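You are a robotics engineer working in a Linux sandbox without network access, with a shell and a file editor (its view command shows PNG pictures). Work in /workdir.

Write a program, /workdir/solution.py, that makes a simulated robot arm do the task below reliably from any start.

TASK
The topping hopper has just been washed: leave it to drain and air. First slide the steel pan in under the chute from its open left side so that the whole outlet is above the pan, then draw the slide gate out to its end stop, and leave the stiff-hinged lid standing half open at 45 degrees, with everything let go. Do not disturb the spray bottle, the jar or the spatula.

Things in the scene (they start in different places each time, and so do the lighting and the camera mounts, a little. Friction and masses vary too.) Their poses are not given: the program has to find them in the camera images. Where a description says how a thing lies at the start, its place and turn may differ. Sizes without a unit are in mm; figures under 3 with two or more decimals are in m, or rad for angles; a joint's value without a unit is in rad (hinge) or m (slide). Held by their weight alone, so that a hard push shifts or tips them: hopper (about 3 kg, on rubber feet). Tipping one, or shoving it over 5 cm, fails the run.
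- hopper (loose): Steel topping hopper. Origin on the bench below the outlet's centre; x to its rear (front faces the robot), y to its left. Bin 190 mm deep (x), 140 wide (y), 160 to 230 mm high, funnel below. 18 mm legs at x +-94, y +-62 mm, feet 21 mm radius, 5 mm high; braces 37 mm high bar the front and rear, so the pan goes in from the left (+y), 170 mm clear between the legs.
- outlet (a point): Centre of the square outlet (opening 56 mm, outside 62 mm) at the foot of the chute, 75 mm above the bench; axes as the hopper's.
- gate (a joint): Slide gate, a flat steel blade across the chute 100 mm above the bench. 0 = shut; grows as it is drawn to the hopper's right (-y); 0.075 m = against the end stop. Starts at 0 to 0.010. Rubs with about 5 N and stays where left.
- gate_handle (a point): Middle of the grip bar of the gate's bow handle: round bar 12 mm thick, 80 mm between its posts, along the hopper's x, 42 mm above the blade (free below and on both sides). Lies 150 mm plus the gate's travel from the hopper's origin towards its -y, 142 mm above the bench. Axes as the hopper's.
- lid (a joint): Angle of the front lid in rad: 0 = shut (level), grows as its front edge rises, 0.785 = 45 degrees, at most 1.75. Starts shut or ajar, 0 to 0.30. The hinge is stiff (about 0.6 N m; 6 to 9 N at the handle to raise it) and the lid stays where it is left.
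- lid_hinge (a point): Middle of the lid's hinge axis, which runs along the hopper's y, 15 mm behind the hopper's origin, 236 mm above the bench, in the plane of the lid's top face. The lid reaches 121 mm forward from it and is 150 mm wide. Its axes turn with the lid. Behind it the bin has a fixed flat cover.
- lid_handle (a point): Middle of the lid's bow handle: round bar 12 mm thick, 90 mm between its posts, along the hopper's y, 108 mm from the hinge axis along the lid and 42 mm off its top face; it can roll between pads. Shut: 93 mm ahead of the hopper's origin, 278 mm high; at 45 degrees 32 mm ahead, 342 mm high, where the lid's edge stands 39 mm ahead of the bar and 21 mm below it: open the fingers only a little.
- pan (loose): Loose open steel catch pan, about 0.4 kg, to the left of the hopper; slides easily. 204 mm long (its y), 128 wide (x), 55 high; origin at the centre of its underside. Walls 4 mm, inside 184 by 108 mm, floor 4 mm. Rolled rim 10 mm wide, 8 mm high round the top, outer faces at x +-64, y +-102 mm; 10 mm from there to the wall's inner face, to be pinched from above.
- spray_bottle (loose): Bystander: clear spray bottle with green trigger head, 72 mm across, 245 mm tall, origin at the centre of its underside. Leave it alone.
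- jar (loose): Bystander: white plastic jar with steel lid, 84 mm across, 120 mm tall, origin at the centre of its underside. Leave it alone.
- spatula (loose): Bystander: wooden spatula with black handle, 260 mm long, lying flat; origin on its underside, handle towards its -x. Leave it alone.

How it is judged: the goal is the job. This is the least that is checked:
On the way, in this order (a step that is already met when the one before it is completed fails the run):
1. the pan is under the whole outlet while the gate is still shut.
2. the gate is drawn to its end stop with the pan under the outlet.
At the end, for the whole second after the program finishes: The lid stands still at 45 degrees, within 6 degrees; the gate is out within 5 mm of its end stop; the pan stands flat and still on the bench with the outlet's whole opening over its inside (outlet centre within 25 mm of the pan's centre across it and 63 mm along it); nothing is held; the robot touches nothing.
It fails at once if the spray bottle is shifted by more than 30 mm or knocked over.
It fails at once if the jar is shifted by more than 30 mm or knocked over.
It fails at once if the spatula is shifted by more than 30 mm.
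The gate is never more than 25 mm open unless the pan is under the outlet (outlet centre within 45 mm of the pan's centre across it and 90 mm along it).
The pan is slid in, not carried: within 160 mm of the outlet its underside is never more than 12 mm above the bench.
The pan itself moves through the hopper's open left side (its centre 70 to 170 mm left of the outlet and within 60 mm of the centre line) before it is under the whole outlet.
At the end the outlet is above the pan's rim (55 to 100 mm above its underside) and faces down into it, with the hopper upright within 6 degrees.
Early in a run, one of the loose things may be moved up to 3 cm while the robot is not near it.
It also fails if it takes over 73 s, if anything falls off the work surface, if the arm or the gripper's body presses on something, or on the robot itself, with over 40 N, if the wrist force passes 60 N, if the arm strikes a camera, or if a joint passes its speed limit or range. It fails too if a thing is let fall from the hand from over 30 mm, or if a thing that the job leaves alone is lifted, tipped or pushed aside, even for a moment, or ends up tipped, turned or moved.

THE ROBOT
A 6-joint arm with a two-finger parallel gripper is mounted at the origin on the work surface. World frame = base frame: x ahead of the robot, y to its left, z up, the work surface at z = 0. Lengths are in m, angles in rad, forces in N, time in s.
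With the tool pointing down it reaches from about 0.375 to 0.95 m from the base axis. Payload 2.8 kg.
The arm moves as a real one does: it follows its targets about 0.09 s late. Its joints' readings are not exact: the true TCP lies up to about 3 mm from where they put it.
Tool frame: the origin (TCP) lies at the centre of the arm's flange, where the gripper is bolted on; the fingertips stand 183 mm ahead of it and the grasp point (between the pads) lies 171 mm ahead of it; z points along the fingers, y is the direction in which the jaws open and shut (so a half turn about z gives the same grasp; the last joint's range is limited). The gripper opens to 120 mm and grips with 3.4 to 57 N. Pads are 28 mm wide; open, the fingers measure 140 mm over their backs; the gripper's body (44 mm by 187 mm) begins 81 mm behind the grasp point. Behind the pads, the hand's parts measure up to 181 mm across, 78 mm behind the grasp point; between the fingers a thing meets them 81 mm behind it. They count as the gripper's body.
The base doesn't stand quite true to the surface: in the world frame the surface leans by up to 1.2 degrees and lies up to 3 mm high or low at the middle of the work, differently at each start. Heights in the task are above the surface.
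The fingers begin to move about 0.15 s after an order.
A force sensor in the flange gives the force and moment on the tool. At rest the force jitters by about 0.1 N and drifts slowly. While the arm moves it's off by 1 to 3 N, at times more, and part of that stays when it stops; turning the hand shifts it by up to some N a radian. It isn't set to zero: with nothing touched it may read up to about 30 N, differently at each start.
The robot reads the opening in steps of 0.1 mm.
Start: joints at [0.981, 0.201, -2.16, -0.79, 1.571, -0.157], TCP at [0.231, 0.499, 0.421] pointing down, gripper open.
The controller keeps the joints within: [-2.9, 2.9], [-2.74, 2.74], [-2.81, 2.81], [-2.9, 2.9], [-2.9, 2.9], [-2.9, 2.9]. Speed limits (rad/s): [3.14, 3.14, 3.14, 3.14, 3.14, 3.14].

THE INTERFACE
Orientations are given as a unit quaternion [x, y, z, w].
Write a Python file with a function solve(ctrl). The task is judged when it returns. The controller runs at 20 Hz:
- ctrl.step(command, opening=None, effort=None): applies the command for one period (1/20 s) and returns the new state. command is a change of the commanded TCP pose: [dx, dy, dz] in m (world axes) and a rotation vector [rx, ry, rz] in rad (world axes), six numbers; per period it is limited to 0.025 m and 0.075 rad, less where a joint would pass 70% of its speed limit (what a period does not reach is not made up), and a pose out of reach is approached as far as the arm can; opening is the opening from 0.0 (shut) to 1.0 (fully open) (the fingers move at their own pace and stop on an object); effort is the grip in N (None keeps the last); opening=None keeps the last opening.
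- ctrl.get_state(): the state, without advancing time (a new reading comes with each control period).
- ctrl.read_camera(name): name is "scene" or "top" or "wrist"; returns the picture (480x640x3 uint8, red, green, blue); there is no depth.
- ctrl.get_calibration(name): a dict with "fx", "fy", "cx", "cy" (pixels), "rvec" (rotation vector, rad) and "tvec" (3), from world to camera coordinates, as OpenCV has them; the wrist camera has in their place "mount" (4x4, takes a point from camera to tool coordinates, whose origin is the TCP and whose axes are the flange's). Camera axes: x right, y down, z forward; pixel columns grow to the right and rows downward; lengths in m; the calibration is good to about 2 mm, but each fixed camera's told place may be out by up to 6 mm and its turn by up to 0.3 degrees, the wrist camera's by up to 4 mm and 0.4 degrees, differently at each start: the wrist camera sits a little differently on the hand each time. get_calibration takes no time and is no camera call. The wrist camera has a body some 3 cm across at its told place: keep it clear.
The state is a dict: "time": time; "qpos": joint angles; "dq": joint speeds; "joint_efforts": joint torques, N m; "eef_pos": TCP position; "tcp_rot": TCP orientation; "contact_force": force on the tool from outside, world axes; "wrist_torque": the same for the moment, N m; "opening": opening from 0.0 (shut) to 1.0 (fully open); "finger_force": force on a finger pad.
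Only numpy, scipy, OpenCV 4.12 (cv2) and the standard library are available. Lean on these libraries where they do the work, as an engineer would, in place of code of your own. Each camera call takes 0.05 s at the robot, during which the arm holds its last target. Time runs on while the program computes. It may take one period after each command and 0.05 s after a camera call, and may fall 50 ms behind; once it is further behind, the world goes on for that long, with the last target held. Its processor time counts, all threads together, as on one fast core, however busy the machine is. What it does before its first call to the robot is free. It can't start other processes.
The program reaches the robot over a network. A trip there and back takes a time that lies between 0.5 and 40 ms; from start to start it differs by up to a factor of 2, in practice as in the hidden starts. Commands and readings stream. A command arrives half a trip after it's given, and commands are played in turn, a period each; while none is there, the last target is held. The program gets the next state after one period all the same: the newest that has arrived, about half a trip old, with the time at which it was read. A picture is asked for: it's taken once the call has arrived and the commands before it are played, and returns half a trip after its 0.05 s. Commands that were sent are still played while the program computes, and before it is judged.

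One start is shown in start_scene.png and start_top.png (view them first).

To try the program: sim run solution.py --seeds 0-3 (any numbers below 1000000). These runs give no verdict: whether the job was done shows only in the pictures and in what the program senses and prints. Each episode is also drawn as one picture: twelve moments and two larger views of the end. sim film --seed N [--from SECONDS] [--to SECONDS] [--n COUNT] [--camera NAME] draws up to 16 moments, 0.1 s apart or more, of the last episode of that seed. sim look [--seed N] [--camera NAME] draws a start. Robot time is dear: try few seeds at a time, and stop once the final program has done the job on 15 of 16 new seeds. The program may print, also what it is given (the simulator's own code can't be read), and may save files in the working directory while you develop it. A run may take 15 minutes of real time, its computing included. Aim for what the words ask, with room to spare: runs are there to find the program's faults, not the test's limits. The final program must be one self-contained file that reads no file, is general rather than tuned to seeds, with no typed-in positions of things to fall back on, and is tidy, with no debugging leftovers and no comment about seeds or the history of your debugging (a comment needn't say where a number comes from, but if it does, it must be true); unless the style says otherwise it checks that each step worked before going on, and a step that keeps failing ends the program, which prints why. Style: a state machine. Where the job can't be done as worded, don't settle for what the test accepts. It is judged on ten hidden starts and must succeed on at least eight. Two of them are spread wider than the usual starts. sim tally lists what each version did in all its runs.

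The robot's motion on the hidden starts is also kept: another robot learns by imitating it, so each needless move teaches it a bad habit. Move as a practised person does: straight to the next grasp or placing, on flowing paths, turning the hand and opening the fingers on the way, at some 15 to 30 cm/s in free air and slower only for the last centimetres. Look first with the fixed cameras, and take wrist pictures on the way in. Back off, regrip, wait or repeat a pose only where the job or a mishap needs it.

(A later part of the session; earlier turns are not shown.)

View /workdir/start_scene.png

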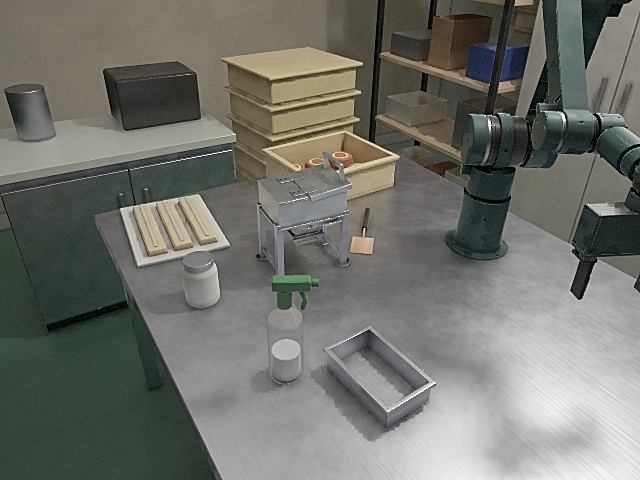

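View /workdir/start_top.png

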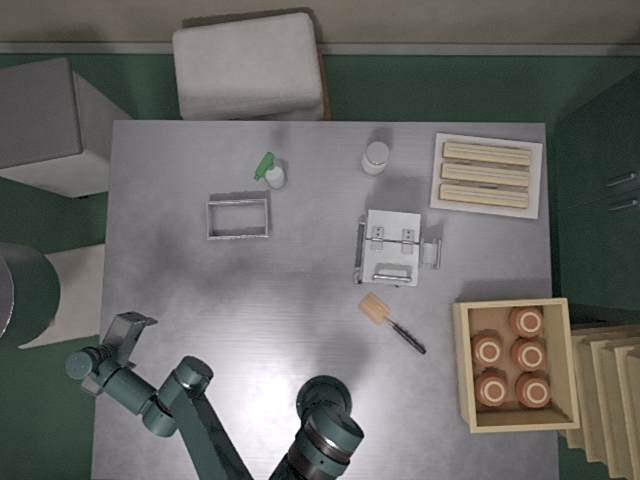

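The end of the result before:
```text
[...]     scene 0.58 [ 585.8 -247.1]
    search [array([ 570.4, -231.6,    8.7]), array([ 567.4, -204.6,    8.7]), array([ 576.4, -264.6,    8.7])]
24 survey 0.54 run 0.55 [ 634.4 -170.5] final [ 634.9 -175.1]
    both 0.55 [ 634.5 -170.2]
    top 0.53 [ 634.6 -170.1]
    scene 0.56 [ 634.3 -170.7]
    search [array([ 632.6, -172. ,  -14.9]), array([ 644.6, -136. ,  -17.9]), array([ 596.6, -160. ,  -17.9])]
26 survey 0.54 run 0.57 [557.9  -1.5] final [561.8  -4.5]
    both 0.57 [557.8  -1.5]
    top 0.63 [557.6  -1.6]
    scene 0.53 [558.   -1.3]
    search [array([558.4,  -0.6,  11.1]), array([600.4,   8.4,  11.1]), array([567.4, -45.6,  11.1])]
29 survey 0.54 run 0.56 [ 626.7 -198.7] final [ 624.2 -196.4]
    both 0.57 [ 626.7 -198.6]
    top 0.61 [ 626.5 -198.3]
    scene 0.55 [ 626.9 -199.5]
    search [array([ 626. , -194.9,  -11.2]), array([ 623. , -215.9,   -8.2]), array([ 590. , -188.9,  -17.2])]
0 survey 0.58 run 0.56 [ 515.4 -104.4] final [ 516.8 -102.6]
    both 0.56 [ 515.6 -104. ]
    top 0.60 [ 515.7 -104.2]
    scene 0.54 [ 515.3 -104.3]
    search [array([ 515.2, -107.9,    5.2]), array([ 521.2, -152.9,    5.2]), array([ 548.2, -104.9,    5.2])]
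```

```bash
cd /workdir && cat build.sh devtail.py && wc -l p*.py && cat p1_head.py p3_plan.py
```

```bash
cd /workdir && cat p4_job.py
```

```bash
cd /workdir && sed -n 1,420p p2_vis.py
```

```bash
cd /workdir && sed -n '421,$p' p2_vis.py
```

```text
cat p1_head.py p2_vis.py p3_plan.py p4_job.py > solution.py
cat solution.py devtail.py > dev.py


import pickle as _pk
class _Proxy:
    def __init__(s,c): s.c=c;s.log=[];s.pics=[];s.job=None;s.name=''
    def get_state(s): return s.c.get_state()
    def get_calibration(s,n): return s.c.get_calibration(n)
    def read_camera(s,n): return s.c.read_camera(n)
    def step(s,*a):
        st=s.c.step(*a); r=s.job.robot
        s.log.append(dict(st=st,name=s.name,pose=r.pose.copy(),force=r.force.copy(),give=r.give.copy(),speed=r.speed,cmd=a[0])); return st
def solve(ctrl):
    np.set_printoptions(precision=1,suppress=True,linewidth=200)
    p=_Proxy(ctrl); j=p.job=Job(p); fits=[]
    def wrap(n):
        f=getattr(j,n)
        def g():
            p.name=n; w=j.world
            print('  %5.2f %-10s'%(ctrl.get_state()['time'],n),'hop',w.x[3:5]*1e3,'%.1f z%.1f'%(w.x[5]/DEG,w.frame('hopper')[2,3]*1e3),'lid %.1f gate %.1f'%(w.x[6]/DEG,w.x[7]*1e3),'pan',w.pose_by_hopper(w.x[PAN])*[1e3,1e3,1/DEG],'by',w.bystanders()[[0,2],:2].ravel()*1e3,'gap %.1f'%(j.robot.gap*1e3))
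            return f()
        g.__name__=n; setattr(j,n,g)
    for n in ('survey','grasp_pan','slide_pan','grasp_gate','draw_gate','grasp_lid','raise_lid','check_all','make_room'):
        if hasattr(j,n): wrap(n)
    of=j.world.fit
    def fit(views,parts):
        x0=j.world.x.copy();c0=j.world.cov.copy(); r=yield from of(views,parts)
        for v in views:
            if not any(v is u for u in p.pics): p.pics.append(v)
        fits.append(dict(t=j.robot.state['time'],name=p.name,views=[[v is u for u in p.pics].index(True) for v in views],r=r,x0=x0,c0=c0,x=j.world.x.copy())); return r
    j.world.fit=fit
    k='%08d'%int(abs(ctrl.get_calibration('top')['tvec'][2])*1e7)
    try: j.run()
    finally:
        _pk.dump((p.log,[tuple(v._replace(gray=None)) for v in p.pics],fits),open('/workdir/data/k%s.pkl'%k,'wb')); print('KEY',k)
   64 p1_head.py
  469 p2_vis.py
  152 p3_plan.py
  432 p4_job.py
   27 pm.py
 1144 total
"""Leave the washed topping hopper to drain: pan under the chute, gate drawn, lid at 45 degrees.

Perception fits wire models of the things to the edges in the pictures. One Kalman filter holds
the bench plane, the things' poses and the errors of the three cameras. The job itself is the
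state machine in Job, at the end of the file. Units are m, rad, N and s.
"""
import itertools
import time
from collections import Counter, deque, namedtuple

import cv2
import numpy as np
from scipy.interpolate import BSpline
from scipy.ndimage import maximum_filter, maximum_filter1d
from scipy.optimize import least_squares
from scipy.spatial.transform import Rotation

cv2.setNumThreads(1)

MM = 1e-3
DEG = np.pi / 180
X, Y, Z = np.eye(3)


class Setback(Exception):
    """A step did not work. The job may go on from the state named, if there is one."""

    def __init__(self, reason, resume=None):
        super().__init__(reason)
        self.resume = resume


def rot(vector):
    return cv2.Rodrigues(np.asarray(vector, float))[0]


def rotvec(matrix):
    return Rotation.from_matrix(matrix).as_rotvec()


def frame(position=(0, 0, 0), rotation=np.eye(3)):
    t = np.eye(4)
    t[:3, :3], t[:3, 3] = rotation, position
    return t


def apply(t, points):
    return points @ t[:3, :3].T + t[:3, 3]


def norm(v):
    return np.linalg.norm(v, axis=-1)


def relative(t, other):
    """The other frame as seen from t."""
    return np.linalg.solve(t, other)


def blend(a, b, share):
    turn = rotvec(b[:3, :3] @ a[:3, :3].T)
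    return frame(a[:3, 3] + share * (b[:3, 3] - a[:3, 3]), rot(share * turn) @ a[:3, :3])


# ---------------------------------------------------------------- grasps and the pan's way in

# A hand pose is the tool's frame moved to the grasp point between the pads.
GRASP_POINT = 171 * MM * Z
PAN_REST = 22 * MM          # the pan's centre ends this far left of the outlet, leaving room for the hand
FULL_LEAN = 18 * DEG

# Balls (x, y, z, radius) about the grasp point that cover the hand, its camera and the wrist.
HAND_BALLS = np.array(
    [(x, y, z, 10) for x in (-14, 14) for y in (-86, -45, 0, 45, 86) for z in (-88, -118, -148)]
    + [(x, y, z, 8) for x in (-7, 7) for y in (-12, 12) for z in (5, -25, -55)]
    + [(66, 5, -151, 20), (0, 0, -171, 42), (0, 0, -228, 50), (0, 0, -265, 45)]) * MM


def pointing_down(yaw, sideways=0.0, forwards=0.0):
    """A tool orientation: turned by yaw, then with the wrist leant towards +y and towards +x."""
    return rot(forwards * Y) @ rot(-sideways * X) @ rot(yaw * Z) @ np.diag([1.0, -1, -1])


def pan_grasp(lean):
    """Pinch the near long rim, the wrist leant away from the hopper and by lean towards the robot.
    A leaning pinch sits higher, or the outer fingertip would meet the wall below the rim."""
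    height = np.interp(lean, [0, FULL_LEAN], [46, 51])
    return frame(np.array([-59, 58, height]) * MM, pointing_down(90 * DEG, 32 * DEG, -lean))


def lean_for(hopper):
    """Leaning keeps the hand from the things behind the pan, but takes room near the robot's base."""
    flange = hopper @ frame(PAN_REST * Y) @ pan_grasp(0) @ frame(-GRASP_POINT)
    return np.interp(norm(flange[:2, 3]), [0.46, 0.52], [0, FULL_LEAN])


# The hand leans out from the bin at the gate, and turns with the lid so that the bar need not roll.
GATE_GRASP = frame(GATE_BAR, pointing_down(0, sideways=-28 * DEG))
LID_GRASP = frame(LID_BAR, pointing_down(-90 * DEG, forwards=-15 * DEG))

# Control poses, in the hopper's frame, of the swings from one grasp to the next.
UP_TO_LID = [frame((-0.04, -0.21, 0.35), pointing_down(-40 * DEG, -16 * DEG))]


def over_hopper(lean):
    return [frame((-0.06 - 0.2 * lean, 0.18, 0.29), pointing_down(80 * DEG, 24 * DEG, -lean / 2)),
            frame((-0.02 - 0.1 * lean, 0.08, 0.43), pointing_down(50 * DEG, 6 * DEG)),
            frame((0.0, -0.16, 0.40), pointing_down(12 * DEG, -16 * DEG))]


def drawn_back(hand, distance):
    return hand @ frame(-distance * Z)


def spline_basis(count, samples):
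    degree = min(3, count - 1)
    knots = np.r_[[0] * degree, np.linspace(0, 1, count - degree + 1), [1] * degree]
    return BSpline(knots, np.eye(count), degree)(np.linspace(0, 1, samples))


def box_distance(points, half):
    d = np.abs(points) - half
    return norm(np.maximum(d, 0)) + np.minimum(d.max(-1), 0)


def complex_to_xy(z):
    return np.stack([z.real, z.imag], -1)


# For each pose of the pan: the gap to the hopper, and the room, which counts bystanders double.
Way = namedtuple("Way", "poses to_hopper room")


class SlidePlanner:
    """Finds a smooth way for the held pan. Poses are (x, y, yaw) in the hopper's frame."""

    # Discs (x, y, radius): the feet and braces stop the pan's wall, the legs stop its rim.
    FEET = np.array([(94 * i, 62 * j, 21) for i, j in CORNERS]
                    + [(94 * i, y, 7) for i in SIDES for y in (-28, 0, 28)]) * MM
    LEGS = np.array([(94 * i, 62, 12) for i in SIDES]) * MM
    WALL_HALF, RIM_HALF = np.array([58, 96]) * MM, np.array([64, 102]) * MM
    BIN_HALF = np.array([104, 90]) * MM
    COUNT, SAMPLES = 9, 60

    def __init__(self, bystanders, hand_in_pan):
        """bystanders: upright cylinders as rows (x, y, radius, bottom, top)."""
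        self.bystanders = bystanders
        self.balls = apply(hand_in_pan, HAND_BALLS[:, :3])
        self.basis = spline_basis(self.COUNT, self.SAMPLES)

    def gaps(self, poses):
        """For each pose, the gaps to the hopper and the gaps to the bystanders."""
        centre, turn = (poses[:, :1] + 1j * poses[:, 1:2]), np.exp(1j * poses[:, 2:])
        balls, radii = centre + turn * (self.balls[:, 0] + 1j * self.balls[:, 1]), HAND_BALLS[:, 3]
        heights = self.balls[:, 2]

        def from_pan(discs, half=self.RIM_HALF):
            local = (discs[:, 0] + 1j * discs[:, 1] - centre) / turn
            return box_distance(complex_to_xy(local), half) - discs[:, 2]

        def from_hand(x, y, radius, bottom, top):
            near = (heights + radii > bottom - 0.01) & (heights - radii < top + 0.01)
            return (np.abs(balls[:, near] - (x + 1j * y)) - radii[near]).min(1, initial=1.0) - radius

        high = heights + radii > 0.115
        to_bin = (box_distance(complex_to_xy(balls[:, high]), self.BIN_HALF) - radii[high]).min(1)
        to_hopper = np.c_[from_pan(self.FEET, self.WALL_HALF), from_pan(self.LEGS),
                          from_hand(*self.LEGS[0], 0, 0.16), to_bin]
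        low = self.bystanders[self.bystanders[:, 3] < 0.055]
        return to_hopper, np.column_stack([from_pan(low)] + [from_hand(*b) for b in self.bystanders])

    def crowding(self, poses):
        to_hopper, to_bystanders = self.gaps(poses)
        return np.logaddexp(0, np.c_[(0.004 - to_hopper) / 0.003, (0.012 - to_bystanders) / 0.006])

    def optimise(self, guess):
        scale = np.array([1, 1, 0.12])
        eye = np.eye(self.COUNT)
        shape = np.kron(np.vstack([6 * np.diff(eye, axis=0), 14 * np.diff(eye, 2, axis=0)]), np.diag(scale))
        linear = np.vstack([shape, np.kron(eye[-1], np.diag([150, 70, 7]))])
        wanted = np.r_[np.zeros(len(shape)), 0, 70 * PAN_REST, 0]

        def controls(free):
            return np.vstack([guess[0], free.reshape(-1, 3)])

        def residuals(free):
            points = controls(free)
            return np.r_[linear @ points.ravel() - wanted, self.crowding(self.basis @ points).ravel()]

        def jacobian(free):
            poses = self.basis @ controls(free)
            base = self.crowding(poses)
            slopes = np.stack([(self.crowding(poses + 1e-5 * e) - base) / 1e-5 for e in np.eye(3)], -1)
            rows = np.einsum("sgd,sc->sgcd", slopes, self.basis).reshape(base.size, -1)
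            return np.vstack([linear, rows])[:, 3:]

        result = least_squares(residuals, guess[1:].ravel(), jacobian, method="lm", ftol=2e-3, max_nfev=40,
                               x_scale=np.tile(1 / scale, self.COUNT - 1))
        return spline_basis(self.COUNT, 200) @ controls(result.x)

    def plan(self, start):
        """The roomier of a straight and a slanting way in."""
        straight = [(0, 0.21, 0), (0, 0.15, 0), (0, 0.09, 0), (0, 0.05, 0), (0, PAN_REST, 0)]
        slanting = [(-0.13, 0.2, 0.7), (-0.06, 0.14, 0.65), (-0.01, 0.08, 0.35), (0, 0.05, 0.15), (0, PAN_REST, 0)]
        ways = []
        for entry in (straight, slanting):
            lead = np.linspace(start, entry[0], self.COUNT - len(entry), endpoint=False)
            poses = self.optimise(np.vstack([lead, entry]))
            to_hopper, to_bystanders = (gaps.min(1) for gaps in self.gaps(poses))
            room = np.minimum(to_hopper, (to_bystanders - 3 * MM) / 2)
            ways.append(Way(poses, to_hopper, room))
            if room.min() > 7 * MM:
                break
        return max(ways, key=lambda way: way.room.min())
```

```text
# ---------------------------------------------------------------- motion

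PERIOD = 0.05
CRUISE, ACCELERATION = 0.28, 0.7
START_TCP = np.array([0.231, 0.499, 0.421])     # the controller's first target, from the robot's data


class Path:
    """Hand poses by distance travelled; the wrist's swing and the hand's turn count as distance."""

    def __init__(self, poses):
        self.poses = poses = np.array(poses)
        turns = Rotation.from_matrix(poses[:, :3, :3])
        flange = poses[:, :3, 3] - turns.apply(GRASP_POINT)
        steps = np.max([norm(np.diff(poses[:, :3, 3], axis=0)), 0.85 * norm(np.diff(flange, axis=0)),
                        0.24 * (turns[1:] * turns[:-1].inv()).magnitude()], axis=0)
        self.along = np.r_[0, np.cumsum(steps + 1e-9)]
        self.length = self.along[-1]

    @classmethod
    def through(cls, controls):
        """A B-spline of the control poses."""
        controls = np.array(controls)
        quats = Rotation.from_matrix(controls[:, :3, :3]).as_quat()
        quats[1:] *= np.cumprod(np.sign((quats[1:] * quats[:-1]).sum(1)))[:, None]
        basis = spline_basis(len(controls), 160)
        turns = Rotation.from_quat(basis @ quats).as_matrix()
        return cls([frame(*pose) for pose in zip(basis @ controls[:, :3, 3], turns)])

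    def at(self, distance):
        index = np.interp(distance, self.along, np.arange(len(self.along)))
        i = min(int(index), len(self.along) - 2)
        return blend(self.poses[i], self.poses[i + 1], index - i)


class Robot:
    """The arm, the hand and their senses. Spare time in each period goes to a background task."""

    def __init__(self, ctrl):
        self.ctrl = ctrl
        self.state = ctrl.get_state()
        self.pose = self.measured()
        if norm(self.state["eef_pos"] - START_TCP) < 12 * MM:       # the idle arm sags below its target
            yaw = np.arctan2(self.pose[1, 0], self.pose[0, 0])
            self.pose = frame(START_TCP, pointing_down(yaw)) @ frame(GRASP_POINT)
        self.fingers = (None, None)
        self.touching = False
        self.speed = 0.0
        self.task = self.result = None
        self.force, self.drift = np.zeros(3), np.zeros(3)
        self.moments = np.diag([0.01] * 3 + [0.3] * 3), np.zeros(6)
        self.bias = np.r_[self.state["contact_force"], np.zeros(3)]
        self.anchor = self.anchor_goal = np.eye(4)
        self.give, self.stop_short, self.speed_cap = np.zeros(3), 0.0, CRUISE

    @staticmethod
    def tool_of(state):
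        return frame(state["eef_pos"], Rotation.from_quat(state["tcp_rot"]).as_matrix())

    def measured(self):
        return self.tool_of(self.state) @ frame(GRASP_POINT)

    @property
    def gap(self):
        return self.state["opening"] * MAX_GAP

    def set_fingers(self, gap, effort=None):
        self.fingers = (gap / MAX_GAP, effort)

    def picture(self, name):
        before = self.ctrl.get_state()
        rgb = self.ctrl.read_camera(name)
        self.state = self.ctrl.get_state()
        if name != "wrist":
            return make_view(name, rgb, self.ctrl.get_calibration(name))
        # The picture is taken about a period before the reading that follows it.
        share = min(1.0, PERIOD / max(self.state["time"] - before["time"], 1e-3))
        tool = blend(self.tool_of(self.state), self.tool_of(before), share)
        return make_view(name, rgb, self.ctrl.get_calibration(name), tool, self.gap, self.speed)

    def step(self, pose):
        old, new = (p @ frame(-GRASP_POINT) for p in (self.pose, pose))
        shift, turn = new[:3, 3] - old[:3, 3], rotvec(new[:3, :3] @ old[:3, :3].T)
        share = 1 / max(1.0, norm(shift) / 0.024, norm(turn) / 0.072)
        self.state = self.ctrl.step(share * np.r_[shift, turn], *self.fingers)
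        deadline = time.process_time() + 0.028
        self.pose = blend(old, new, share) @ frame(GRASP_POINT)
        self.feel()
        while self.task is not None and time.process_time() < deadline:
            try:
                next(self.task)
            except StopIteration as stop:
                self.task, self.result = None, stop.value

    def feel(self):
        """The force on the hand, less a bias learnt in free air: a fixed part and one that turns."""
        reading = self.state["contact_force"]
        terms = np.c_[np.eye(3), self.tool_of(self.state)[:3, :3]]
        self.force = reading - terms @ self.bias - self.drift
        if not self.touching and norm(self.force) < 5:
            expected = terms @ self.bias + self.drift + 0.3 * self.force
            self.moments = self.moments[0] + terms.T @ terms, self.moments[1] + terms.T @ reading
            self.bias = np.linalg.solve(*self.moments)
            self.drift = expected - terms @ self.bias

    def wait(self, done, seconds):
        for _ in range(round(seconds / PERIOD)):
            if done():
                return True
            self.step(self.pose)
        return done()

    def follow(self, path, limit, anchor):
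        """Run along a path given in the anchor's frame, at no more than the speeds in limit, and
        yield the distance covered after each period. The caller may meanwhile set anchor_goal (a
        better estimate, blended in), give (an offset), speed_cap and stop_short (to wait before the end)."""
        limit = np.broadcast_to(limit, path.along.shape) ** 2 + ACCELERATION * path.along
        limit = np.sqrt(np.minimum.accumulate(limit[::-1])[::-1] - ACCELERATION * path.along)
        self.anchor = self.anchor_goal = anchor
        self.give, self.stop_short, self.speed_cap = np.zeros(3), 0.0, CRUISE
        covered = self.speed = 0.0
        yield covered
        while covered < path.length - 1e-6:
            ahead = max(path.length - self.stop_short - covered, 0.0)
            haste = np.clip((1.7 - np.abs(self.state["dq"]).max()) / 0.3, -1, 1)     # spare the joints
            self.speed = min(max(self.speed + haste * ACCELERATION * PERIOD, 0.01),
                             self.speed_cap, np.interp(covered, path.along, limit),
                             np.sqrt(ACCELERATION * ahead), ahead / PERIOD)
            covered += self.speed * PERIOD
            self.anchor = blend(self.anchor, self.anchor_goal, min(0.4, 4 * MM / (self.anchor_lag() + 1e-9)))
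            self.step(frame(self.give) @ self.anchor @ path.at(covered))
            yield covered
        self.speed = 0.0

    def anchor_lag(self):
        """How far the hand has yet to shift for the better estimate of the anchor."""
        return norm(apply(self.anchor_goal @ np.linalg.inv(self.anchor), self.pose[:3, 3]) - self.pose[:3, 3])

    def shift_give(self, direction, amount, most):
        now = self.give @ direction
        self.give = self.give + direction * (np.clip(now + amount, -most, most) - now)

    def comply(self, direction, wanted=0.0, slack=1.5, most=8 * MM):
        """Give way along a direction until the force there is within slack of the wanted one."""
        error = self.force @ direction - wanted
        self.shift_give(direction, 0.09 * MM * np.clip(error - np.clip(error, -slack, slack), -5, 5), most)

    def steer(self, path):
        """Steer out the sideways error that joint friction leaves on a level path."""
        points = apply(self.anchor, path.poses[:, :3, 3]) * (1, 1, 0)
        errors = points - self.measured()[:3, 3] * (1, 1, 0)
        i = min(norm(errors).argmin(), len(points) - 2)
        across = np.cross(Z, points[i + 1] - points[i])
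        across /= norm(across) + 1e-12
        if abs(self.force @ across) < 4:
            self.shift_give(across, 0.22 * errors[i] @ across, 6 * MM)

    def halt(self):
        """Stop where the hand now is, which takes off the push that the arm's lag would add."""
        self.speed = 0.0
        self.step(self.measured())

    def go(self, controls, speed):
        for _ in self.follow(Path.through([self.pose] + controls), speed, np.eye(4)):
            pass


# ---------------------------------------------------------------- the job

GATE_STOP, LID_GOAL = 75 * MM, 45 * DEG
RIM_WIDTH, BAR_WIDTH = 10 * MM, 12 * MM


class Job:
    """The state machine. Each state is a method that returns the next state or raises a Setback."""

    TRIES = 3

    def __init__(self, ctrl):
        self.robot, self.world = Robot(ctrl), World()
        self.lean = 0.0
        self.last_grasp = self.last_top = self.pan_in_hand = None

    def run(self):
        state, setbacks = self.survey, Counter()
        while state is not None:
            try:
                state = state()
            except Setback as setback:
                print(f"{self.robot.state['time']:.1f} s, {state.__name__}: {setback}")
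                setbacks[state] += 1
                if self.robot.task is not None:
                    finish(self.robot.task)
                    self.robot.task = None
                if setback.resume is None or setbacks[state] >= self.TRIES:
                    self.let_go()
                    print(f"Stopped, the job is not done: {setback}")
                    return
                state = setback.resume

    # ---- states

    def survey(self):
        """Find everything with the fixed cameras and choose how to hold the pan."""
        robot, world = self.robot, self.world
        top, scene, wrist = (robot.picture(name) for name in ("top", "scene", "wrist"))
        for name in POSE:
            if not world.find(name, top, scene):
                raise Setback(f"the {name} is not to be seen", self.survey)
        world.find_spatula(top)
        finish(world.fit([wrist], ["hand"]))
        self.lean = lean_for(world.frame("hopper"))
        self.plan_way(pan_grasp(self.lean))
        return self.grasp_pan

    def grasp_pan(self):
        robot, world = self.robot, self.world
        self.let_go()
        self.reach("pan", pan_grasp(self.lean), [], 38 * MM,
                   self.grasp_pan, lambda view: world.find_again("pan", [view]))
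        self.close_on(RIM_WIDTH, 25, self.grasp_pan)
        # The pan, known in the hand and seen by all three cameras, ties their estimates to the hand.
        world.put_pan(robot.measured() @ np.linalg.inv(pan_grasp(self.lean)), 1 * MM, 4 * MM)
        wrist = robot.picture("wrist")
        finish(world.best_fit("pan", [*self.look_around(), wrist], [None], 1.0))
        self.pan_in_hand = relative(robot.measured(), world.frame("pan"))
        return self.slide_pan

    def slide_pan(self):
        """Slide the pan along the planned way, pressed lightly on the bench."""
        robot, world = self.robot, self.world
        world.put_pan(robot.pose @ self.pan_in_hand, 2 * MM, 2 * MM)
        hand = np.linalg.inv(self.pan_in_hand)
        way, hopper = self.plan_way(hand), world.frame("hopper")
        path = Path([frame((x, y, 0), rot(yaw * Z)) @ hand for x, y, yaw in way.poses])
        limit = np.minimum(np.interp(way.to_hopper, [0.015, 0.05], [0.11, 0.18]),
                           np.interp(way.room, [0.002, 0.008, 0.02], [0.04, 0.1, 0.18]))
        entrance = path.along[np.argmax(way.to_hopper < 0.025)]
        look_due = entrance > 0.05
        for covered in robot.follow(path, limit, hopper):
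            robot.comply(Z, 3.0, 2.5, 6 * MM)
            robot.steer(path)
            if look_due and covered > entrance - 0.01:
                look_due = False
                if world.anything_moved(self.last_top, robot.picture("top")):
                    self.look_around()
                    return self.slide_pan
            if norm(robot.force[:2]) > 12:
                robot.halt()
                robot.go([hopper @ path.at(covered - 0.025)], 0.06)
                world.put_pan(robot.measured() @ self.pan_in_hand, 3 * MM, 5 * MM)
                self.look_around()
                finish(self.inspect([robot.picture("wrist")], ("pan", "hopper")))
                self.pan_in_hand = relative(robot.measured(), world.frame("pan"))
                raise Setback("the pan ran into something", self.slide_pan)
        world.put_pan(hopper @ path.poses[-1] @ self.pan_in_hand, 3 * MM, 4 * MM)
        return self.grasp_gate

    def grasp_gate(self):
        vias = over_hopper(self.lean) if self.last_grasp == "pan" else []
        self.reach("gate", frame(-1 * MM * Y) @ GATE_GRASP, vias, 38 * MM,
                   self.grasp_gate, lambda view: self.inspect([view], HOPPER_PARTS))
        self.close_on(BAR_WIDTH, 25, self.grasp_gate)
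        return self.draw_gate

    def draw_gate(self):
        """Draw briskly, then feel for the end stop: a hard pull would tip the hopper.
        Under load the hand lags its target by some mm, so progress is measured."""
        robot, world = self.robot, self.world
        hopper = world.frame("hopper")
        start, opened = relative(hopper, robot.pose), world.x[GATE]
        path = Path([start, frame(-(GATE_STOP + 25 * MM - opened) * Y) @ start])
        pulls = deque(maxlen=10)
        for _ in robot.follow(path, 0.1, hopper):
            opened = GATE_BAR[1] - relative(hopper, robot.measured())[1, 3]
            robot.speed_cap = np.interp(GATE_STOP - opened, [0.008, 0.03], [0.018, 0.1])
            robot.comply(hopper[:3, 0])
            robot.comply(hopper[:3, 2])
            pulls.append(robot.force @ hopper[:3, 1])
            at_stop = opened > GATE_STOP - 6 * MM and pulls[-1] > np.median(pulls) + 2.5
            if at_stop or pulls[-1] > 15 or opened > GATE_STOP + 5 * MM:
                break
        robot.halt()
        world.set(GATE, opened, 3 * MM)
        if opened < GATE_STOP - 8 * MM:
            raise Setback(f"the gate stuck at {opened / MM:.0f} mm", self.grasp_gate)
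        return self.grasp_lid

    def grasp_lid(self):
        self.reach("lid", LID_GRASP, UP_TO_LID * (self.last_grasp == "gate"), 34 * MM,
                   self.grasp_lid, lambda view: self.inspect([view], HOPPER_PARTS))
        self.close_on(BAR_WIDTH, 35, self.grasp_lid)
        return self.raise_lid

    def raise_lid(self):
        """Swing the bar about the hinge, giving way to any force along the radius."""
        robot, world = self.robot, self.world
        hinge = world.frame("hopper") @ frame(LID_HINGE)
        start = relative(hinge, robot.pose)
        first = angle = world.x[LID]
        sense = np.sign(LID_GOAL - first)
        path = Path([frame(rotation=rot(a * Y)) @ start
                     for a in np.linspace(0, LID_GOAL - first + sense * 10 * DEG, 40)])
        held = relative(hinge, robot.measured())[:3, 3]
        for _ in robot.follow(path, np.interp(path.along, [0, 0.02], [0.06, 0.15]), hinge):
            bar = relative(hinge, robot.measured())[:3, 3]
            angle = first + np.arctan2(bar[0], bar[2]) - np.arctan2(held[0], held[2])
            left = sense * (LID_GOAL - angle)
            robot.speed_cap = np.interp(left, [2 * DEG, 12 * DEG], [0.035, 0.15])
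            robot.comply(hinge[:3, :3] @ bar / norm(bar))
            if left < 1 * DEG or norm(robot.force) > 25:
                break
        robot.halt()
        world.set(LID, angle, 2 * DEG)
        return self.check_all

    def check_all(self):
        robot, world = self.robot, self.world
        self.let_go()
        seen = finish(self.inspect([robot.picture("scene"), robot.picture("wrist")], HOPPER_PARTS))
        if not seen or abs(world.x[LID] - LID_GOAL) > 3 * DEG:
            raise Setback(f"the lid stands at {world.x[LID] / DEG:.0f} degrees", self.grasp_lid)
        x, y, _ = world.pose_by_hopper(world.x[PAN]) / MM
        print(f"Done: pan {x:.0f} mm across and {y:.0f} mm along from the outlet, "
              f"gate at {world.x[GATE] / MM:.1f} mm, lid at {world.x[LID] / DEG:.1f} degrees.")

    # ---- looking

    def look_around(self):
        """Find the hopper and the bystanders again with the fixed cameras, and give the views."""
        self.last_top, scene = self.robot.picture("top"), self.robot.picture("scene")
        for name in ("hopper", "bottle", "jar"):
            finish(self.world.find_again(name, [self.last_top, scene]))
        self.world.find_spatula(self.last_top)
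        return self.last_top, scene

    def inspect(self, views, parts):
        """Refine the parts from close pictures. Returns whether they were recognised."""
        world = self.world
        before = world.x.copy(), world.cov.copy()
        world.loosen(HOPPER, [2.5 * MM, 2.5 * MM, 0.5 * DEG])
        world.loosen([BENCH.start, LID, GATE], [1.5 * MM, 2 * DEG, 2 * MM])
        matches = yield from world.fit(views, parts)
        if max(matches.values()) < POOR_FIT:
            world.x, world.cov = before
        return max(matches.values()) >= POOR_FIT

    def check_pan(self, view):
        seen = yield from self.inspect([view], ("pan", "hopper"))
        x, y, _ = self.world.pose_by_hopper(self.world.x[PAN])
        if not seen or abs(x) > 17 * MM or abs(y) > 50 * MM:
            return Setback("the pan is not under the whole outlet", self.grasp_pan)

    def check_gate(self, view):
        seen = yield from self.inspect([view], HOPPER_PARTS)
        if not seen or self.world.x[GATE] < GATE_STOP - 3.5 * MM:
            return Setback(f"the gate is only {self.world.x[GATE] / MM:.0f} mm out", self.grasp_gate)

    def plan_way(self, in_hand):
        world = self.world
        way = SlidePlanner(world.bystanders(), in_hand).plan(world.pose_by_hopper(world.x[PAN]))
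        if way.room.min() < 0:
            raise Setback("the pan cannot reach the hopper's open side without disturbing something")
        return way

    # ---- moving

    def reach(self, part, grasp, vias, gap, retry, study):
        """One sweep from the last grasp to the next. Wrist pictures on the way out check the last
        step's work, and those on the way in correct the aim."""
        robot, world = self.robot, self.world
        check = {("pan", "gate"): self.check_pan, ("gate", "lid"): self.check_gate}.get((self.last_grasp, part))
        way_out = [drawn_back(robot.pose, d) for d in (0.03, 0.08)] if self.open_fingers() else []
        anchor = world.frame(part)
        lead = [robot.pose] + way_out + [world.frame("hopper") @ via for via in vias]
        path = Path.through([relative(anchor, pose) for pose in lead]
                            + [drawn_back(grasp, d) for d in (0.13, 0.07, 0.03, 0)])
        limit = np.interp(path.length - path.along, [0.01, 0.04, 0.1, 0.2], [0.05, 0.09, 0.16, CRUISE])
        looks = deque([(0.06, check)] * bool(check) + [(path.length - d, study) for d in (0.17, 0.09)])
        pending = None
        for covered in robot.follow(path, limit, anchor):
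            if covered > 0.05 or not way_out:
                robot.set_fingers(gap)
            if pending is not None and robot.task is None:
                if pending is check and robot.result is not None:
                    self.last_grasp = None
                    raise robot.result
                if pending is study and not looks and not robot.result:
                    self.look_around()
                    raise Setback(f"the wrist camera does not find the {part}", retry)
                if pending is study:
                    robot.anchor_goal = world.frame(part)
                pending = None
            if looks and pending is None and covered >= looks[0][0]:
                pending = looks.popleft()[1]
                robot.task = pending(robot.picture("wrist"))
            aimed = not looks and pending is None and robot.anchor_lag() < 4 * MM
            robot.stop_short = 0.0 if aimed else 0.03
            if norm(robot.force) > 12 and covered > 0.02:
                robot.halt()
                robot.go([robot.anchor @ path.at(covered - 0.05)], 0.1)
                self.look_around()
                raise Setback(f"the hand touched something on its way to the {part}", retry)
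        self.last_grasp = part

    def close_on(self, width, effort, retry):
        robot = self.robot
        robot.set_fingers(0.0, effort)
        for _ in range(3):      # the fingers have yet to move, and the force settles to its zero
            robot.step(robot.pose)
        robot.touching = True
        robot.wait(lambda: robot.state["finger_force"] > 0.6 * effort, 1.0)
        if abs(robot.gap - width) > 5 * MM:
            raise Setback(f"the fingers closed to {robot.gap / MM:.0f} mm, not on the {self.last_grasp}", retry)

    def open_fingers(self):
        """Open a little if something is held. Returns whether something was."""
        robot = self.robot
        if not robot.touching:
            return False
        robot.set_fingers(26 * MM)
        robot.wait(lambda: robot.gap > 19 * MM, 1.0)
        robot.touching = False
        return True

    def let_go(self):
        if self.open_fingers():
            self.robot.go([drawn_back(self.robot.pose, 0.07)], 0.2)


def solve(ctrl):
    Job(ctrl).run()
```

```text
# ---------------------------------------------------------------- wire models (sizes in mm)

def line(a, b, radius=0.0, piece=12.0):
    """Short edge pieces as rows [start, end, radius]; a radius marks the outline of a rod."""
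    ends = np.linspace(a, b, max(1, round(norm(np.subtract(b, a)) / piece)) + 1)
    return np.c_[ends[:-1], ends[1:], np.full(len(ends) - 1, radius)] * MM


def rod(a, b, radius):
    return np.vstack([line(a, b, radius), line(a, b, -radius)])


def rectangle(x0, x1, y0, y1, z):
    corners = [(x0, y0, z), (x1, y0, z), (x1, y1, z), (x0, y1, z)]
    return np.vstack([line(corners[i - 1], corners[i]) for i in range(4)])


def circle(x, y, z, radius, count):
    a = np.linspace(0, 2 * np.pi, count + 1)
    ends = np.c_[x + radius * np.cos(a), y + radius * np.sin(a), np.full(count + 1, z)]
    return np.c_[ends[:-1], ends[1:], np.zeros(count)] * MM


SIDES = (-1, 1)
CORNERS = list(itertools.product(SIDES, SIDES))
LID_HINGE = np.array([15, 0, 236]) * MM
LID_BAR = np.array([-108, 0, 42]) * MM       # in the lid's frame, whose origin is the hinge
GATE_BAR = np.array([0, -150, 142]) * MM     # in the gate's frame, the hopper's when shut

COVER = np.vstack([rectangle(18.5, 97, -72, 72, 236)]
                  + [rectangle(21, 50, 26.5 * s, 57 * s, 238) for s in SIDES])
LID_TOP = np.vstack([rectangle(-121, -3.5, -75, 75, 0)]
                    + [rectangle(-32, -6, 26.5 * s, 57 * s, 2) for s in SIDES])
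RIM = np.vstack([rectangle(-64, 64, -102, 102, 54), rectangle(-54.5, 54.5, -92.5, 92.5, 55)])
JAR_LID = circle(0, 0, 119, 36.5, 20)
LIQUID = circle(0, 0, 66, 30, 16)

EDGES = {
    "hopper": np.vstack(
        [COVER]
        + [line((95 * i, 70 * j, 168), (95 * i, 70 * j, 228)) for i, j in CORNERS]
        + [circle(94 * i, 62 * j, 4, 21, 12) for i, j in CORNERS]
        + [line((94 * i + 9 * k, 62 * j + 9 * m, 14), (94 * i + 9 * k, 62 * j + 9 * m, 146), piece=16)
           for i, j in CORNERS for k, m in CORNERS]
        + [line((-73, 89 * s, 157), (73, 89 * s, 157)) for s in SIDES]),
    "lid": np.vstack([LID_TOP, rod((-108, -48, 42), (-108, 48, 42), 6)]
                     + [rod((-108, 45 * s, 6), (-108, 45 * s, 34), 5.5) for s in SIDES]),
    "gate": np.vstack([rod((-42, -150, 142), (42, -150, 142), 6),
                       line((-45, -161, 101), (45, -161, 101))]
                      + [rod((40 * s, -150, 108), (40 * s, -150, 134), 5.5) for s in SIDES]),
    "pan": np.vstack([RIM, rectangle(-63.5, 63.5, -101.5, 101.5, 47), rectangle(-57.5, 57.5, -95.5, 95.5, 0.5),
                      rectangle(-54, 54, -92, 92, 4)]
                     + [line((57.5 * i, 95.5 * j, 2), (57.5 * i, 95.5 * j, 46)) for i, j in CORNERS]
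                     + [line((54 * i, 92 * j, 5), (54 * i, 92 * j, 52)) for i, j in CORNERS]),
    "bottle": np.vstack([LIQUID, circle(0, 0, 8, 30, 16), rod((0, 0, 10), (0, 0, 62), 30),
                         rod((0, 0, 8), (0, 0, 130), 36), rod((0, 0, 178), (0, 0, 198), 15)]),
    "jar": np.vstack([JAR_LID, rod((0, 0, 8), (0, 0, 85), 42), circle(0, 0, 3, 41, 20)]),
}

# Level outlines by which each thing is searched for.
OUTLINES = {"hopper": [np.vstack([COVER, LID_TOP + np.r_[LID_HINGE, LID_HINGE, 0]])],
            "pan": [RIM],
            "bottle": [LIQUID, circle(0, 0, 8, 30, 16)],
            "jar": [JAR_LID, circle(0, 0, 100, 37, 20), circle(0, 0, 3, 41, 20)]}

# Boxes (low corner, high corner) that hide the edges behind them.
SOLIDS = {name: np.array(boxes) * MM for name, boxes in {
    "hopper": [[(-94, -69, 150), (94, 69, 234)], [(-72, -87, 150), (72, 87, 156)],
               [(-60, -55, 120), (60, 55, 150)], [(-45, -110, 92), (45, 45, 112)]]
              + [[(94 * i - 8.5, 62 * j - 8.5, 5), (94 * i + 8.5, 62 * j + 8.5, 160)] for i, j in CORNERS],
    "lid": [[(-120, -74, -12), (-4, 74, -1)], [(-113, -50, 38), (-103, 50, 46)]],
    "pan": [[(55 * s - 0.5, -95, 1), (55 * s + 0.5, 95, 52)] for s in SIDES]
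           + [[(-57, 93 * s - 0.5, 1), (57, 93 * s + 0.5, 52)] for s in SIDES]
           + [[(59 * s - 4, -101, 48), (59 * s + 4, 101, 52)] for s in SIDES]
           + [[(-63, 97 * s - 4, 48), (63, 97 * s + 4, 52)] for s in SIDES],
    "bottle": [[(-19, -19, 4), (19, 19, 62)], [(-14, -14, 212), (14, 14, 245)]],
    "jar": [[(-26, -26, 0), (26, 26, 116)]],
}.items()}

HOPPER_PARTS = ("hopper", "lid", "gate")
MAX_GAP = 120 * MM


def hand_edges(gap):
    """The outline of the fingers and the hand's body in the tool frame."""
    h = gap / 2 / MM
    edges = [line((14.5, -50, 90), (14.5, 50, 90))]
    for s in SIDES:
        edges += [line((13.5, s * (h + 8.5), 181), (13.5, s * (h + 10.5), 115), piece=6),
                  line((13.5, s * (h + 4), 180.5), (13.5, s * (h + 8), 180.5), piece=2),
                  line((9, s * (h + 1.5), 183), (-10, s * (h + 1.5), 183), piece=5),
                  line((-10.5, s * h, 180), (-10.5, s * h, 142), piece=6)]
    return np.vstack(edges)


def hand_solids(gap):
    h = gap / 2 / MM
    fingers = [[(-17, s * (h + 5) - 9, 90), (16, s * (h + 5) + 9, 186)] for s in SIDES]
    return np.array(fingers + [[(-200, -100, 60), (20, 100, 93)]]) * MM


# ---------------------------------------------------------------- perception

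# camera: 4x4 from camera to world, or to the tool for the wrist; tool: the tool's pose, if so.
View = namedtuple("View", "name rgb gray intrinsics camera tool gap speed")

BENCH, HOPPER, LID, GATE, PAN = slice(0, 3), slice(3, 6), 6, 7, slice(8, 11)
POSE = {"hopper": HOPPER, "pan": PAN, "bottle": slice(11, 13), "jar": slice(13, 15)}
CAMERA_ERROR = {"top": slice(15, 21), "scene": slice(21, 27), "wrist": slice(27, 33)}
TOOL_ERROR = slice(33, 39)
STATE_SIZE = 39
GOOD_FIT, POOR_FIT = 0.48, 0.33     # how well a model's visible edges match the pictures
GREEN, WOOD = ((55, 40, 60), (69, 255, 255)), ((8, 45, 70), (18, 255, 255))     # HSV ranges
BENCH_MIDDLE = np.array([0.55, 0.0])
WORK_AREA = np.array([[0.25, -0.45], [1.0, 0.7]])


def project(view, camera, points):
    p = (points - camera[:3, 3]) @ camera[:3, :3]
    return p[..., :2] / np.maximum(p[..., 2:], 1e-3) * view.intrinsics[:2] + view.intrinsics[2:]


def hidden(eye, points, boxes):
    """Which of the points have one of the boxes between them and the eye."""
    ray = (points - eye)[:, None, None, :] + 1e-9
    t = (boxes - eye) / ray
    enter, leave = t.min(2).max(2), t.max(2).min(2)
    return ((enter < leave) & (enter < 1) & (leave > 0)).any(1)


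class World:
    """What is known of the scene: a state vector x and its covariance.
    The slow methods are generators, so that their work can be spread over control periods."""

    def __init__(self):
        self.x = np.zeros(STATE_SIZE)
        self.cov = np.zeros((STATE_SIZE, STATE_SIZE))
        self.random = np.random.default_rng(0)
        self.placed = set()
        self.spatula = []
        self.set(BENCH, 0, [2.5 * MM, 0.6 * DEG, 0.6 * DEG])
        self.set(LID, 0.15, 0.1)
        self.set(GATE, 5 * MM, 3 * MM)
        for name in ("top", "scene"):
            self.set(CAMERA_ERROR[name], 0, [3.5 * MM] * 3 + [0.17 * DEG] * 3)
        self.set(CAMERA_ERROR["wrist"], 0, [2.2 * MM] * 3 + [0.22 * DEG] * 3)

    def set(self, index, value, sigma):
        """Forget what was known of these states and start from a new guess."""
        index = np.r_[index]
        self.x[index] = value
        self.cov[index, :] = self.cov[:, index] = 0
        self.cov[index, index] = np.square(sigma)

    def loosen(self, index, sigma):
        index = np.r_[index]
        self.cov[index, index] += np.square(sigma)

    def place(self, name, pose):
        size = len(self.x[POSE[name]])
        sigma = (12 if name == "bottle" else 6) * MM
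        self.set(POSE[name], pose[:size], [sigma, sigma, 2 * DEG][:size])
        self.placed.update(HOPPER_PARTS if name == "hopper" else [name])

    def put_pan(self, pan, across, along):
        """Take the pan's pose from where the hand has it, good to so much across and along it."""
        self.set(PAN, [pan[0, 3], pan[1, 3], np.arctan2(pan[1, 0], pan[0, 0])], 0)
        turn = rot(self.x[PAN][2] * Z)
        self.cov[PAN, PAN] = turn @ np.diag([across, along, across / 0.1]) ** 2 @ turn.T

    def on_bench(self, pose, x=None):
        """The frame of something that stands at pose = (x, y[, yaw]) on the bench."""
        height, *slope = (self.x if x is None else x)[BENCH]
        turn = rot((slope[1], -slope[0], 0))
        if len(pose) > 2:
            turn = turn @ rot(pose[2] * Z)
        return frame((pose[0], pose[1], height + (pose[:2] - BENCH_MIDDLE) @ slope), turn)

    def frame(self, part, x=None):
        x = self.x if x is None else x
        if part == "lid":
            return self.frame("hopper", x) @ frame(LID_HINGE, rot(x[LID] * Y))
        if part == "gate":
            return self.frame("hopper", x) @ frame(-x[GATE] * Y)
        return self.on_bench(x[POSE[part]], x)

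    def tool(self, view, x):
        error = x[TOOL_ERROR]
        return view.tool @ frame(error[:3], rot(error[3:]))

    def camera(self, view, x=None):
        x = self.x if x is None else x
        error = x[CAMERA_ERROR[view.name]]
        camera = view.camera @ frame(error[:3], rot(error[3:]))
        return camera if view.tool is None else self.tool(view, x) @ camera

    def part_to_camera(self, view, part, x):
        t = self.tool(view, x) if part == "hand" else self.frame(part, x)
        return relative(t, self.camera(view, x))

    def back_project(self, view, pixels, height):
        """Where the rays through the pixels meet a level plane."""
        camera = self.camera(view)
        flat = (pixels - view.intrinsics[2:]) / view.intrinsics[:2]
        rays = np.c_[flat, np.ones(len(flat))] @ camera[:3, :3].T
        return (camera[:3, 3] + rays * (height - camera[2, 3]) / rays[:, 2:])[:, :2]

    def plan_edges(self, views, origin, shape, height, cell):
        """Edge maps, one for each of 12 directions, of the views drawn onto a level plane."""
        quad = np.float32([[0, 0], [0, 50], [50, 50], [50, 0]])
        channels = np.zeros((12, *shape), np.float32)
        for view in views:
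            pixels = project(view, self.camera(view), np.c_[origin + quad * cell, [height] * 4])
            warp = cv2.getPerspectiveTransform(quad[:, ::-1].copy(), np.float32(pixels))
            gray = cv2.GaussianBlur(view.gray, (0, 0), 1.5) if view.name == "wrist" else view.gray
            plan = cv2.warpPerspective(gray, warp, shape[::-1], borderMode=cv2.BORDER_REPLICATE,
                                       flags=cv2.INTER_LINEAR | cv2.WARP_INVERSE_MAP)
            gx, gy = cv2.Sobel(plan, -1, 0, 1) / 8, cv2.Sobel(plan, -1, 1, 0) / 8
            square = gx * gx + gy * gy + 0.03 ** 2
            cos2, sin2 = (gy * gy - gx * gx) / square, -2 * gx * gy / square
            for channel, angle in zip(channels, np.float32(np.arange(12) * np.pi / 6)):
                channel += np.maximum(cos2 * np.cos(angle) + sin2 * np.sin(angle), 0) ** 2
        return [cv2.GaussianBlur(c, (0, 0), 1.0) - 0.7 * cv2.blur(c, (15, 15)) for c in channels]

    def search(self, name, views, area, yaws=(0.0,), cell=4 * MM):
        """Likely (x, y, yaw) of a thing within the area, the best first, from its level outlines."""
        nx, ny = np.rint((area[1] - area[0]) / cell).astype(int) + 1
        scores = np.zeros((len(yaws), nx, ny), np.float32)
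        for outline in OUTLINES[name]:
            middles = (outline[:, :2] + outline[:, 3:5]) / 2
            angles = np.arctan2(outline[:, 4] - outline[:, 1], outline[:, 3] - outline[:, 0])
            pad = int(norm(middles).max() / cell) + 2
            height = outline[:, 2].mean() + self.on_bench(area.mean(0))[2, 3]
            channels = self.plan_edges(views, area[0] - pad * cell, (nx + 2 * pad, ny + 2 * pad), height, cell)
            yield
            for yaw, score in zip(yaws, scores):
                cells = np.rint(middles @ rot(yaw * Z)[:2, :2].T / cell).astype(int) + pad
                for k, (i, j) in zip(np.rint((angles + yaw) / np.pi * 12).astype(int) % 12, cells):
                    score += channels[k][i:i + nx, j:j + ny]
        best = scores.max(0)
        peaks = np.argwhere(best == maximum_filter(best, 9))
        peaks = peaks[np.argsort(-best[tuple(peaks.T)])]
        return [np.r_[area[0] + peak * cell, yaws[scores[:, peak[0], peak[1]].argmax()]] for peak in peaks[:8]]

    def best_fit(self, name, views, guesses, enough):
        """Fit a thing from each guess (None: from where it is known to be) and keep the best fit.
        Returns how well that matches; a poor one leaves the state as it was."""
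        parts = HOPPER_PARTS if name == "hopper" else (name,)
        start = (self.x, self.cov)
        best = (POOR_FIT, *start)
        for guess in guesses:
            self.x, self.cov = start[0].copy(), start[1].copy()
            if guess is not None:
                self.place(name, guess)
            match = (yield from self.fit(views, parts))[name]
            if match > best[0] + 0.02:
                best = (match, self.x, self.cov)
            if match > enough:
                break
        match, self.x, self.cov = best
        return match > POOR_FIT

    def find(self, name, top, scene):
        """Look for a thing all over the work area. Returns whether it was found."""
        yaws = np.arange(-60, 61, 3) * DEG if name in ("hopper", "pan") else (0.0,)
        guesses = finish(self.search(name, [top] if name == "hopper" else [top, scene], WORK_AREA, yaws))
        if name == "bottle":
            guesses = [patch.mean(0) for view in (top, scene)
                       for patch in self.coloured_patches(view, *GREEN, 0.22)[:1]] + guesses
        return finish(self.best_fit(name, [top, scene], guesses, GOOD_FIT))

    def find_again(self, name, views):
        """Fit a thing that may have been moved by a few centimetres."""
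        pose = self.x[POSE[name]].copy()
        yaws = pose[2] + np.arange(-12, 13, 3) * DEG if len(pose) > 2 else (0.0,)
        area = pose[:2] + np.array([[-0.042], [0.042]])
        guesses = yield from self.search(name, views[:1] if name == "hopper" else views, area, yaws, 3 * MM)
        elsewhere = [guess for guess in guesses[:2] if norm(guess[:2] - pose[:2]) > 6 * MM]
        self.loosen(POSE[name], [7 * MM, 7 * MM, 1.5 * DEG][:len(pose)])
        return (yield from self.best_fit(name, views, [None] + elsewhere, 1.0))

    def anything_moved(self, old, new):
        """Compare the tops of the hopper and the bystanders in two pictures from one fixed camera."""
        tops = [apply(self.frame(name), np.array(point)) for name, point in
                (("hopper", (0.04, -0.02, 0.236)), ("bottle", (0, 0, 0.23)), ("jar", (0, 0, 0.12)))]
        for u, v in np.rint(project(old, self.camera(old), np.array(tops))):
            match = cv2.matchTemplate(cv2.getRectSubPix(new.gray, (67, 67), (u, v)),
                                      cv2.getRectSubPix(old.gray, (37, 37), (u, v)), cv2.TM_CCOEFF_NORMED)
            if cv2.minMaxLoc(match)[3] != (15, 15) and match.max() > 0.6:
                return True
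        return False

    def find_spatula(self, top):
        """Cover the spatula with discs: its wooden blade, and its handle on the darker side."""
        patches = self.coloured_patches(top, *WOOD, 0.005)
        if not patches:
            return
        blade = patches[0].mean(0)
        rays = np.arange(0, 360, 4) * DEG
        spots = blade + complex_to_xy(np.exp(1j * rays)[:, None] * np.linspace(0.1, 0.2, 6))
        pixels = project(top, self.camera(top), np.dstack([spots, np.full(spots.shape[:2], 0.01)]))
        shade = cv2.remap(top.gray, np.float32(pixels), None, cv2.INTER_LINEAR, borderMode=cv2.BORDER_REPLICATE)
        self.spatula = [(*blade, 0.055)] + [(*spot, 0.025) for spot in spots[shade.mean(1).argmin(), ::2]]

    def pose_by_hopper(self, pose):
        """A pose (x, y[, yaw]) on the bench, in the hopper's frame."""
        x, y, yaw = self.x[HOPPER]
        return np.r_[rot(-yaw * Z)[:2, :2] @ (pose[:2] - np.array([x, y])), np.subtract(pose[2:], yaw)]

    def bystanders(self):
        """Upright cylinders (x, y, radius, bottom, top) about the things to leave alone."""
        bottle, jar = (self.pose_by_hopper(self.x[POSE[name]]) for name in ("bottle", "jar"))
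        return np.array([(*bottle, 0.036, 0, 0.175), (*bottle, 0.062, 0.18, 0.245), (*jar, 0.042, 0, 0.12)]
                        + [(*self.pose_by_hopper(disc[:2]), disc[2], 0, 0.02) for disc in self.spatula])

    def visible_edges(self, view, part):
        """End points (n, 2, 3), in the part's frame, of its edge pieces that the view shows."""
        edges = hand_edges(view.gap) if part == "hand" else EDGES[part]
        camera = self.part_to_camera(view, part, self.x)
        ends = edges[:, :6].reshape(-1, 2, 3)
        side = np.cross(ends[:, 1] - ends[:, 0], ends[:, 0] - camera[:3, 3])
        ends = ends + (side * (edges[:, 6] / norm(side))[:, None])[:, None]
        pixels = project(view, camera, ends)
        size = np.array(view.gray.shape[::-1])
        keep = ((pixels > 6) & (pixels < size - 6)).all((1, 2)) & (norm(pixels[:, 1] - pixels[:, 0]) > 1.5)
        ends = ends[keep]
        if part == "hand":
            return ends
        points, eye = apply(self.frame(part), ends.mean(1)), self.camera(view)[:3, 3]
        blockers = [(self.frame(name), SOLIDS[name]) for name in self.placed if name in SOLIDS]
        if view.tool is not None:
            blockers.append((self.tool(view, self.x), hand_solids(view.gap)))
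        keep = np.ones(len(ends), bool)
        for t, boxes in blockers:
            inverse = np.linalg.inv(t)
            keep &= ~hidden(apply(inverse, eye), apply(inverse, points), boxes)
        return ends[keep]

    def measure(self, view, part, reach):
        """Edge strength across each visible piece, and how the state shifts the piece (px)."""
        ends = self.visible_edges(view, part)
        if not len(ends):
            return np.zeros((0, 4 * reach + 1)), np.zeros((0, STATE_SIZE))
        pixels = project(view, self.part_to_camera(view, part, self.x), ends)
        along = pixels[:, 1] - pixels[:, 0]
        normal = along[:, ::-1] * (1, -1) / norm(along)[:, None]
        steps = np.arange(-2 * reach - 2, 2 * reach + 3) / 2
        spots = pixels[:, None, 0] + along[:, None] * np.linspace(0.1, 0.9, 5)[:, None]
        grid = np.float32(spots[:, :, None] + normal[:, None, None] * steps[:, None])
        profile = cv2.remap(view.gray, grid.reshape(len(ends), -1, 2), None, cv2.INTER_LINEAR,
                            borderMode=cv2.BORDER_REPLICATE).reshape(len(ends), 5, -1).mean(1)
        slope = np.abs(profile[:, 4:] - profile[:, :-4]) / 2

        states = [CAMERA_ERROR[view.name]]
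        if part != "hand":
            states += [BENCH, POSE.get(part, HOPPER)] + [TOOL_ERROR] * (view.tool is not None)
            states += {"lid": [LID], "gate": [GATE]}.get(part, [])
        middles = ends.mean(1)
        base = project(view, self.part_to_camera(view, part, self.x), middles)
        jacobian = np.zeros((len(ends), STATE_SIZE))
        for i in np.r_[tuple(states)]:
            x = self.x.copy()
            x[i] += 1e-5
            moved = project(view, self.part_to_camera(view, part, x), middles)
            jacobian[:, i] = ((moved - base) * normal).sum(1) / 1e-5
        return slope, jacobian

    def fit(self, views, parts):
        """Update the state from the views. Returns how well each part's edges match (0 to 1)."""
        for view in views:
            if view.tool is not None:
                self.set(TOOL_ERROR, 0, [0.7 * MM + 0.015 * view.speed] * 3 + [0.1 * DEG] * 3)
        prior = self.x.copy()
        values, vectors = np.linalg.eigh(self.cov)
        root = vectors * np.sqrt(np.maximum(values, 0))     # x = prior + root @ u, with u ~ N(0, 1)
        u = np.zeros(STATE_SIZE)
        for reach in (24 if any(view.name == "wrist" for view in views) else 12, 6):
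            blocks = []
            for view, part in itertools.product(views, parts):
                blocks.append(self.measure(view, part, reach))
                yield
            slope, jacobian = (np.vstack(b) for b in zip(*blocks))
            owner = np.repeat(np.tile(parts, len(views)), [len(b[0]) for b in blocks])
            if len(slope) < 8:
                self.x = prior
                return dict.fromkeys(parts, 0.0)
            strength = slope / (slope + 0.03)
            jacobian = jacobian @ root
            shift = -jacobian @ u
            starts = [u]
            if reach > 6:
                for blur in (3.0, 2.0, 1.2, 1.2):
                    starts.append(self.best_sample(strength, jacobian, reach, blur * reach / 12))
                    yield
            fits = [self.refine(strength, jacobian, shift, start, reach) for start in starts]
            u, information, found = max(fits, key=lambda fit: fit[2].sum() - 0.15 * fit[0] @ fit[0])
            self.x = prior + root @ u
        self.cov = root @ np.linalg.solve(information, root.T)
        return {part: found[owner == part].sum() / max(8, (owner == part).sum()) for part in parts}

    def best_sample(self, strength, jacobian, reach, first_blur):
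        """Cross-entropy search of the prior for the state that lays the most pieces on edges."""
        values, vectors = np.linalg.eigh(jacobian.T @ jacobian)
        basis = vectors[:, values > min(2.0, values.max() / 2)]
        shifts = np.float32(2 * jacobian @ basis)
        mean, spread = np.zeros(basis.shape[1]), 1.3 * np.eye(basis.shape[1])
        rows = np.arange(len(strength), dtype=np.int32)[:, None] * strength.shape[1]
        for blur in np.geomspace(first_blur, 0.6, 7):
            table = cv2.GaussianBlur(np.float32(strength), (0, 1), 1.5 * blur)
            table -= table.mean(1, keepdims=True)
            table[:, [0, -1]] = 0
            samples = np.float32(mean + self.random.standard_normal((300, len(spread))) @ spread)
            columns = np.clip(shifts @ samples.T + (2 * reach + 0.5), 0, 4 * reach).astype(np.int32)
            score = table.take(rows + columns).sum(0) - 0.1 * (samples ** 2).sum(1)
            elite = samples[np.argsort(score)[-20:]]
            mean = elite.mean(0)
            spread = np.vstack([(elite - mean) / np.sqrt(len(elite)), 0.4 * spread])
        return basis @ mean

    @staticmethod
```

```text
    def refine(strength, jacobian, shift, u, reach):
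        """Robust least squares on the edge peak nearest to each piece."""
        offsets = np.arange(-2 * reach, 2 * reach + 1) / 2
        peaks = strength * (strength >= maximum_filter1d(strength, 3, axis=1))
        peaks[:, [0, -1]] = 0
        rows = np.arange(len(peaks))
        for window in (3.0, 2.5, 2.0, 1.5, 1.5, 1.2):
            expected = jacobian @ u + shift
            merit = peaks * np.exp(-0.5 * ((offsets - expected[:, None]) / window) ** 2)
            pick = merit.argmax(1)
            weight = 0.6 * merit[rows, pick] ** 2
            information = np.eye(len(u)) + jacobian.T @ (weight[:, None] * jacobian)
            u = np.linalg.solve(information, jacobian.T @ (weight * (offsets[pick] - shift)))
        return u, information, merit[rows, pick]

    def coloured_patches(self, view, low, high, height):
        """Patches of an HSV range in the work area, each as (x, y) points, the most vivid first."""
        hsv = cv2.cvtColor(cv2.blur(view.rgb, (3, 3)), cv2.COLOR_RGB2HSV)
        count, labels, stats, _ = cv2.connectedComponentsWithStats(cv2.inRange(hsv, low, high))
        patches = []
        for label in range(1, count):
            if 40 < stats[label, cv2.CC_STAT_AREA] < 1000:
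                inside = labels == label
                points = self.back_project(view, np.argwhere(inside)[:, ::-1], height)
                if (points.mean(0) > WORK_AREA[0]).all() and (points.mean(0) < WORK_AREA[1]).all():
                    patches.append((hsv[inside][:, 1:].prod(1).mean(), points))
        return [points for _, points in sorted(patches, key=lambda patch: -patch[0])]


def finish(generator):
    """Run a generator to its end at once and give what it returns."""
    try:
        while True:
            next(generator)
    except StopIteration as stop:
        return stop.value


def make_view(name, rgb, calibration, tool=None, gap=0.0, speed=0.0):
    gray = cv2.GaussianBlur(np.float32(cv2.cvtColor(rgb, cv2.COLOR_RGB2GRAY)), (0, 0),
                            0.6 if name == "top" else 0.9)
    intrinsics = np.array([calibration[k] for k in ("fx", "fy", "cx", "cy")])
    if name == "wrist":
        camera = np.array(calibration["mount"])
    else:
        camera = np.linalg.inv(frame(calibration["tvec"], rot(calibration["rvec"])))
    return View(name, rgb, cv2.log(gray + 20), intrinsics, camera, tool, gap, speed)
```

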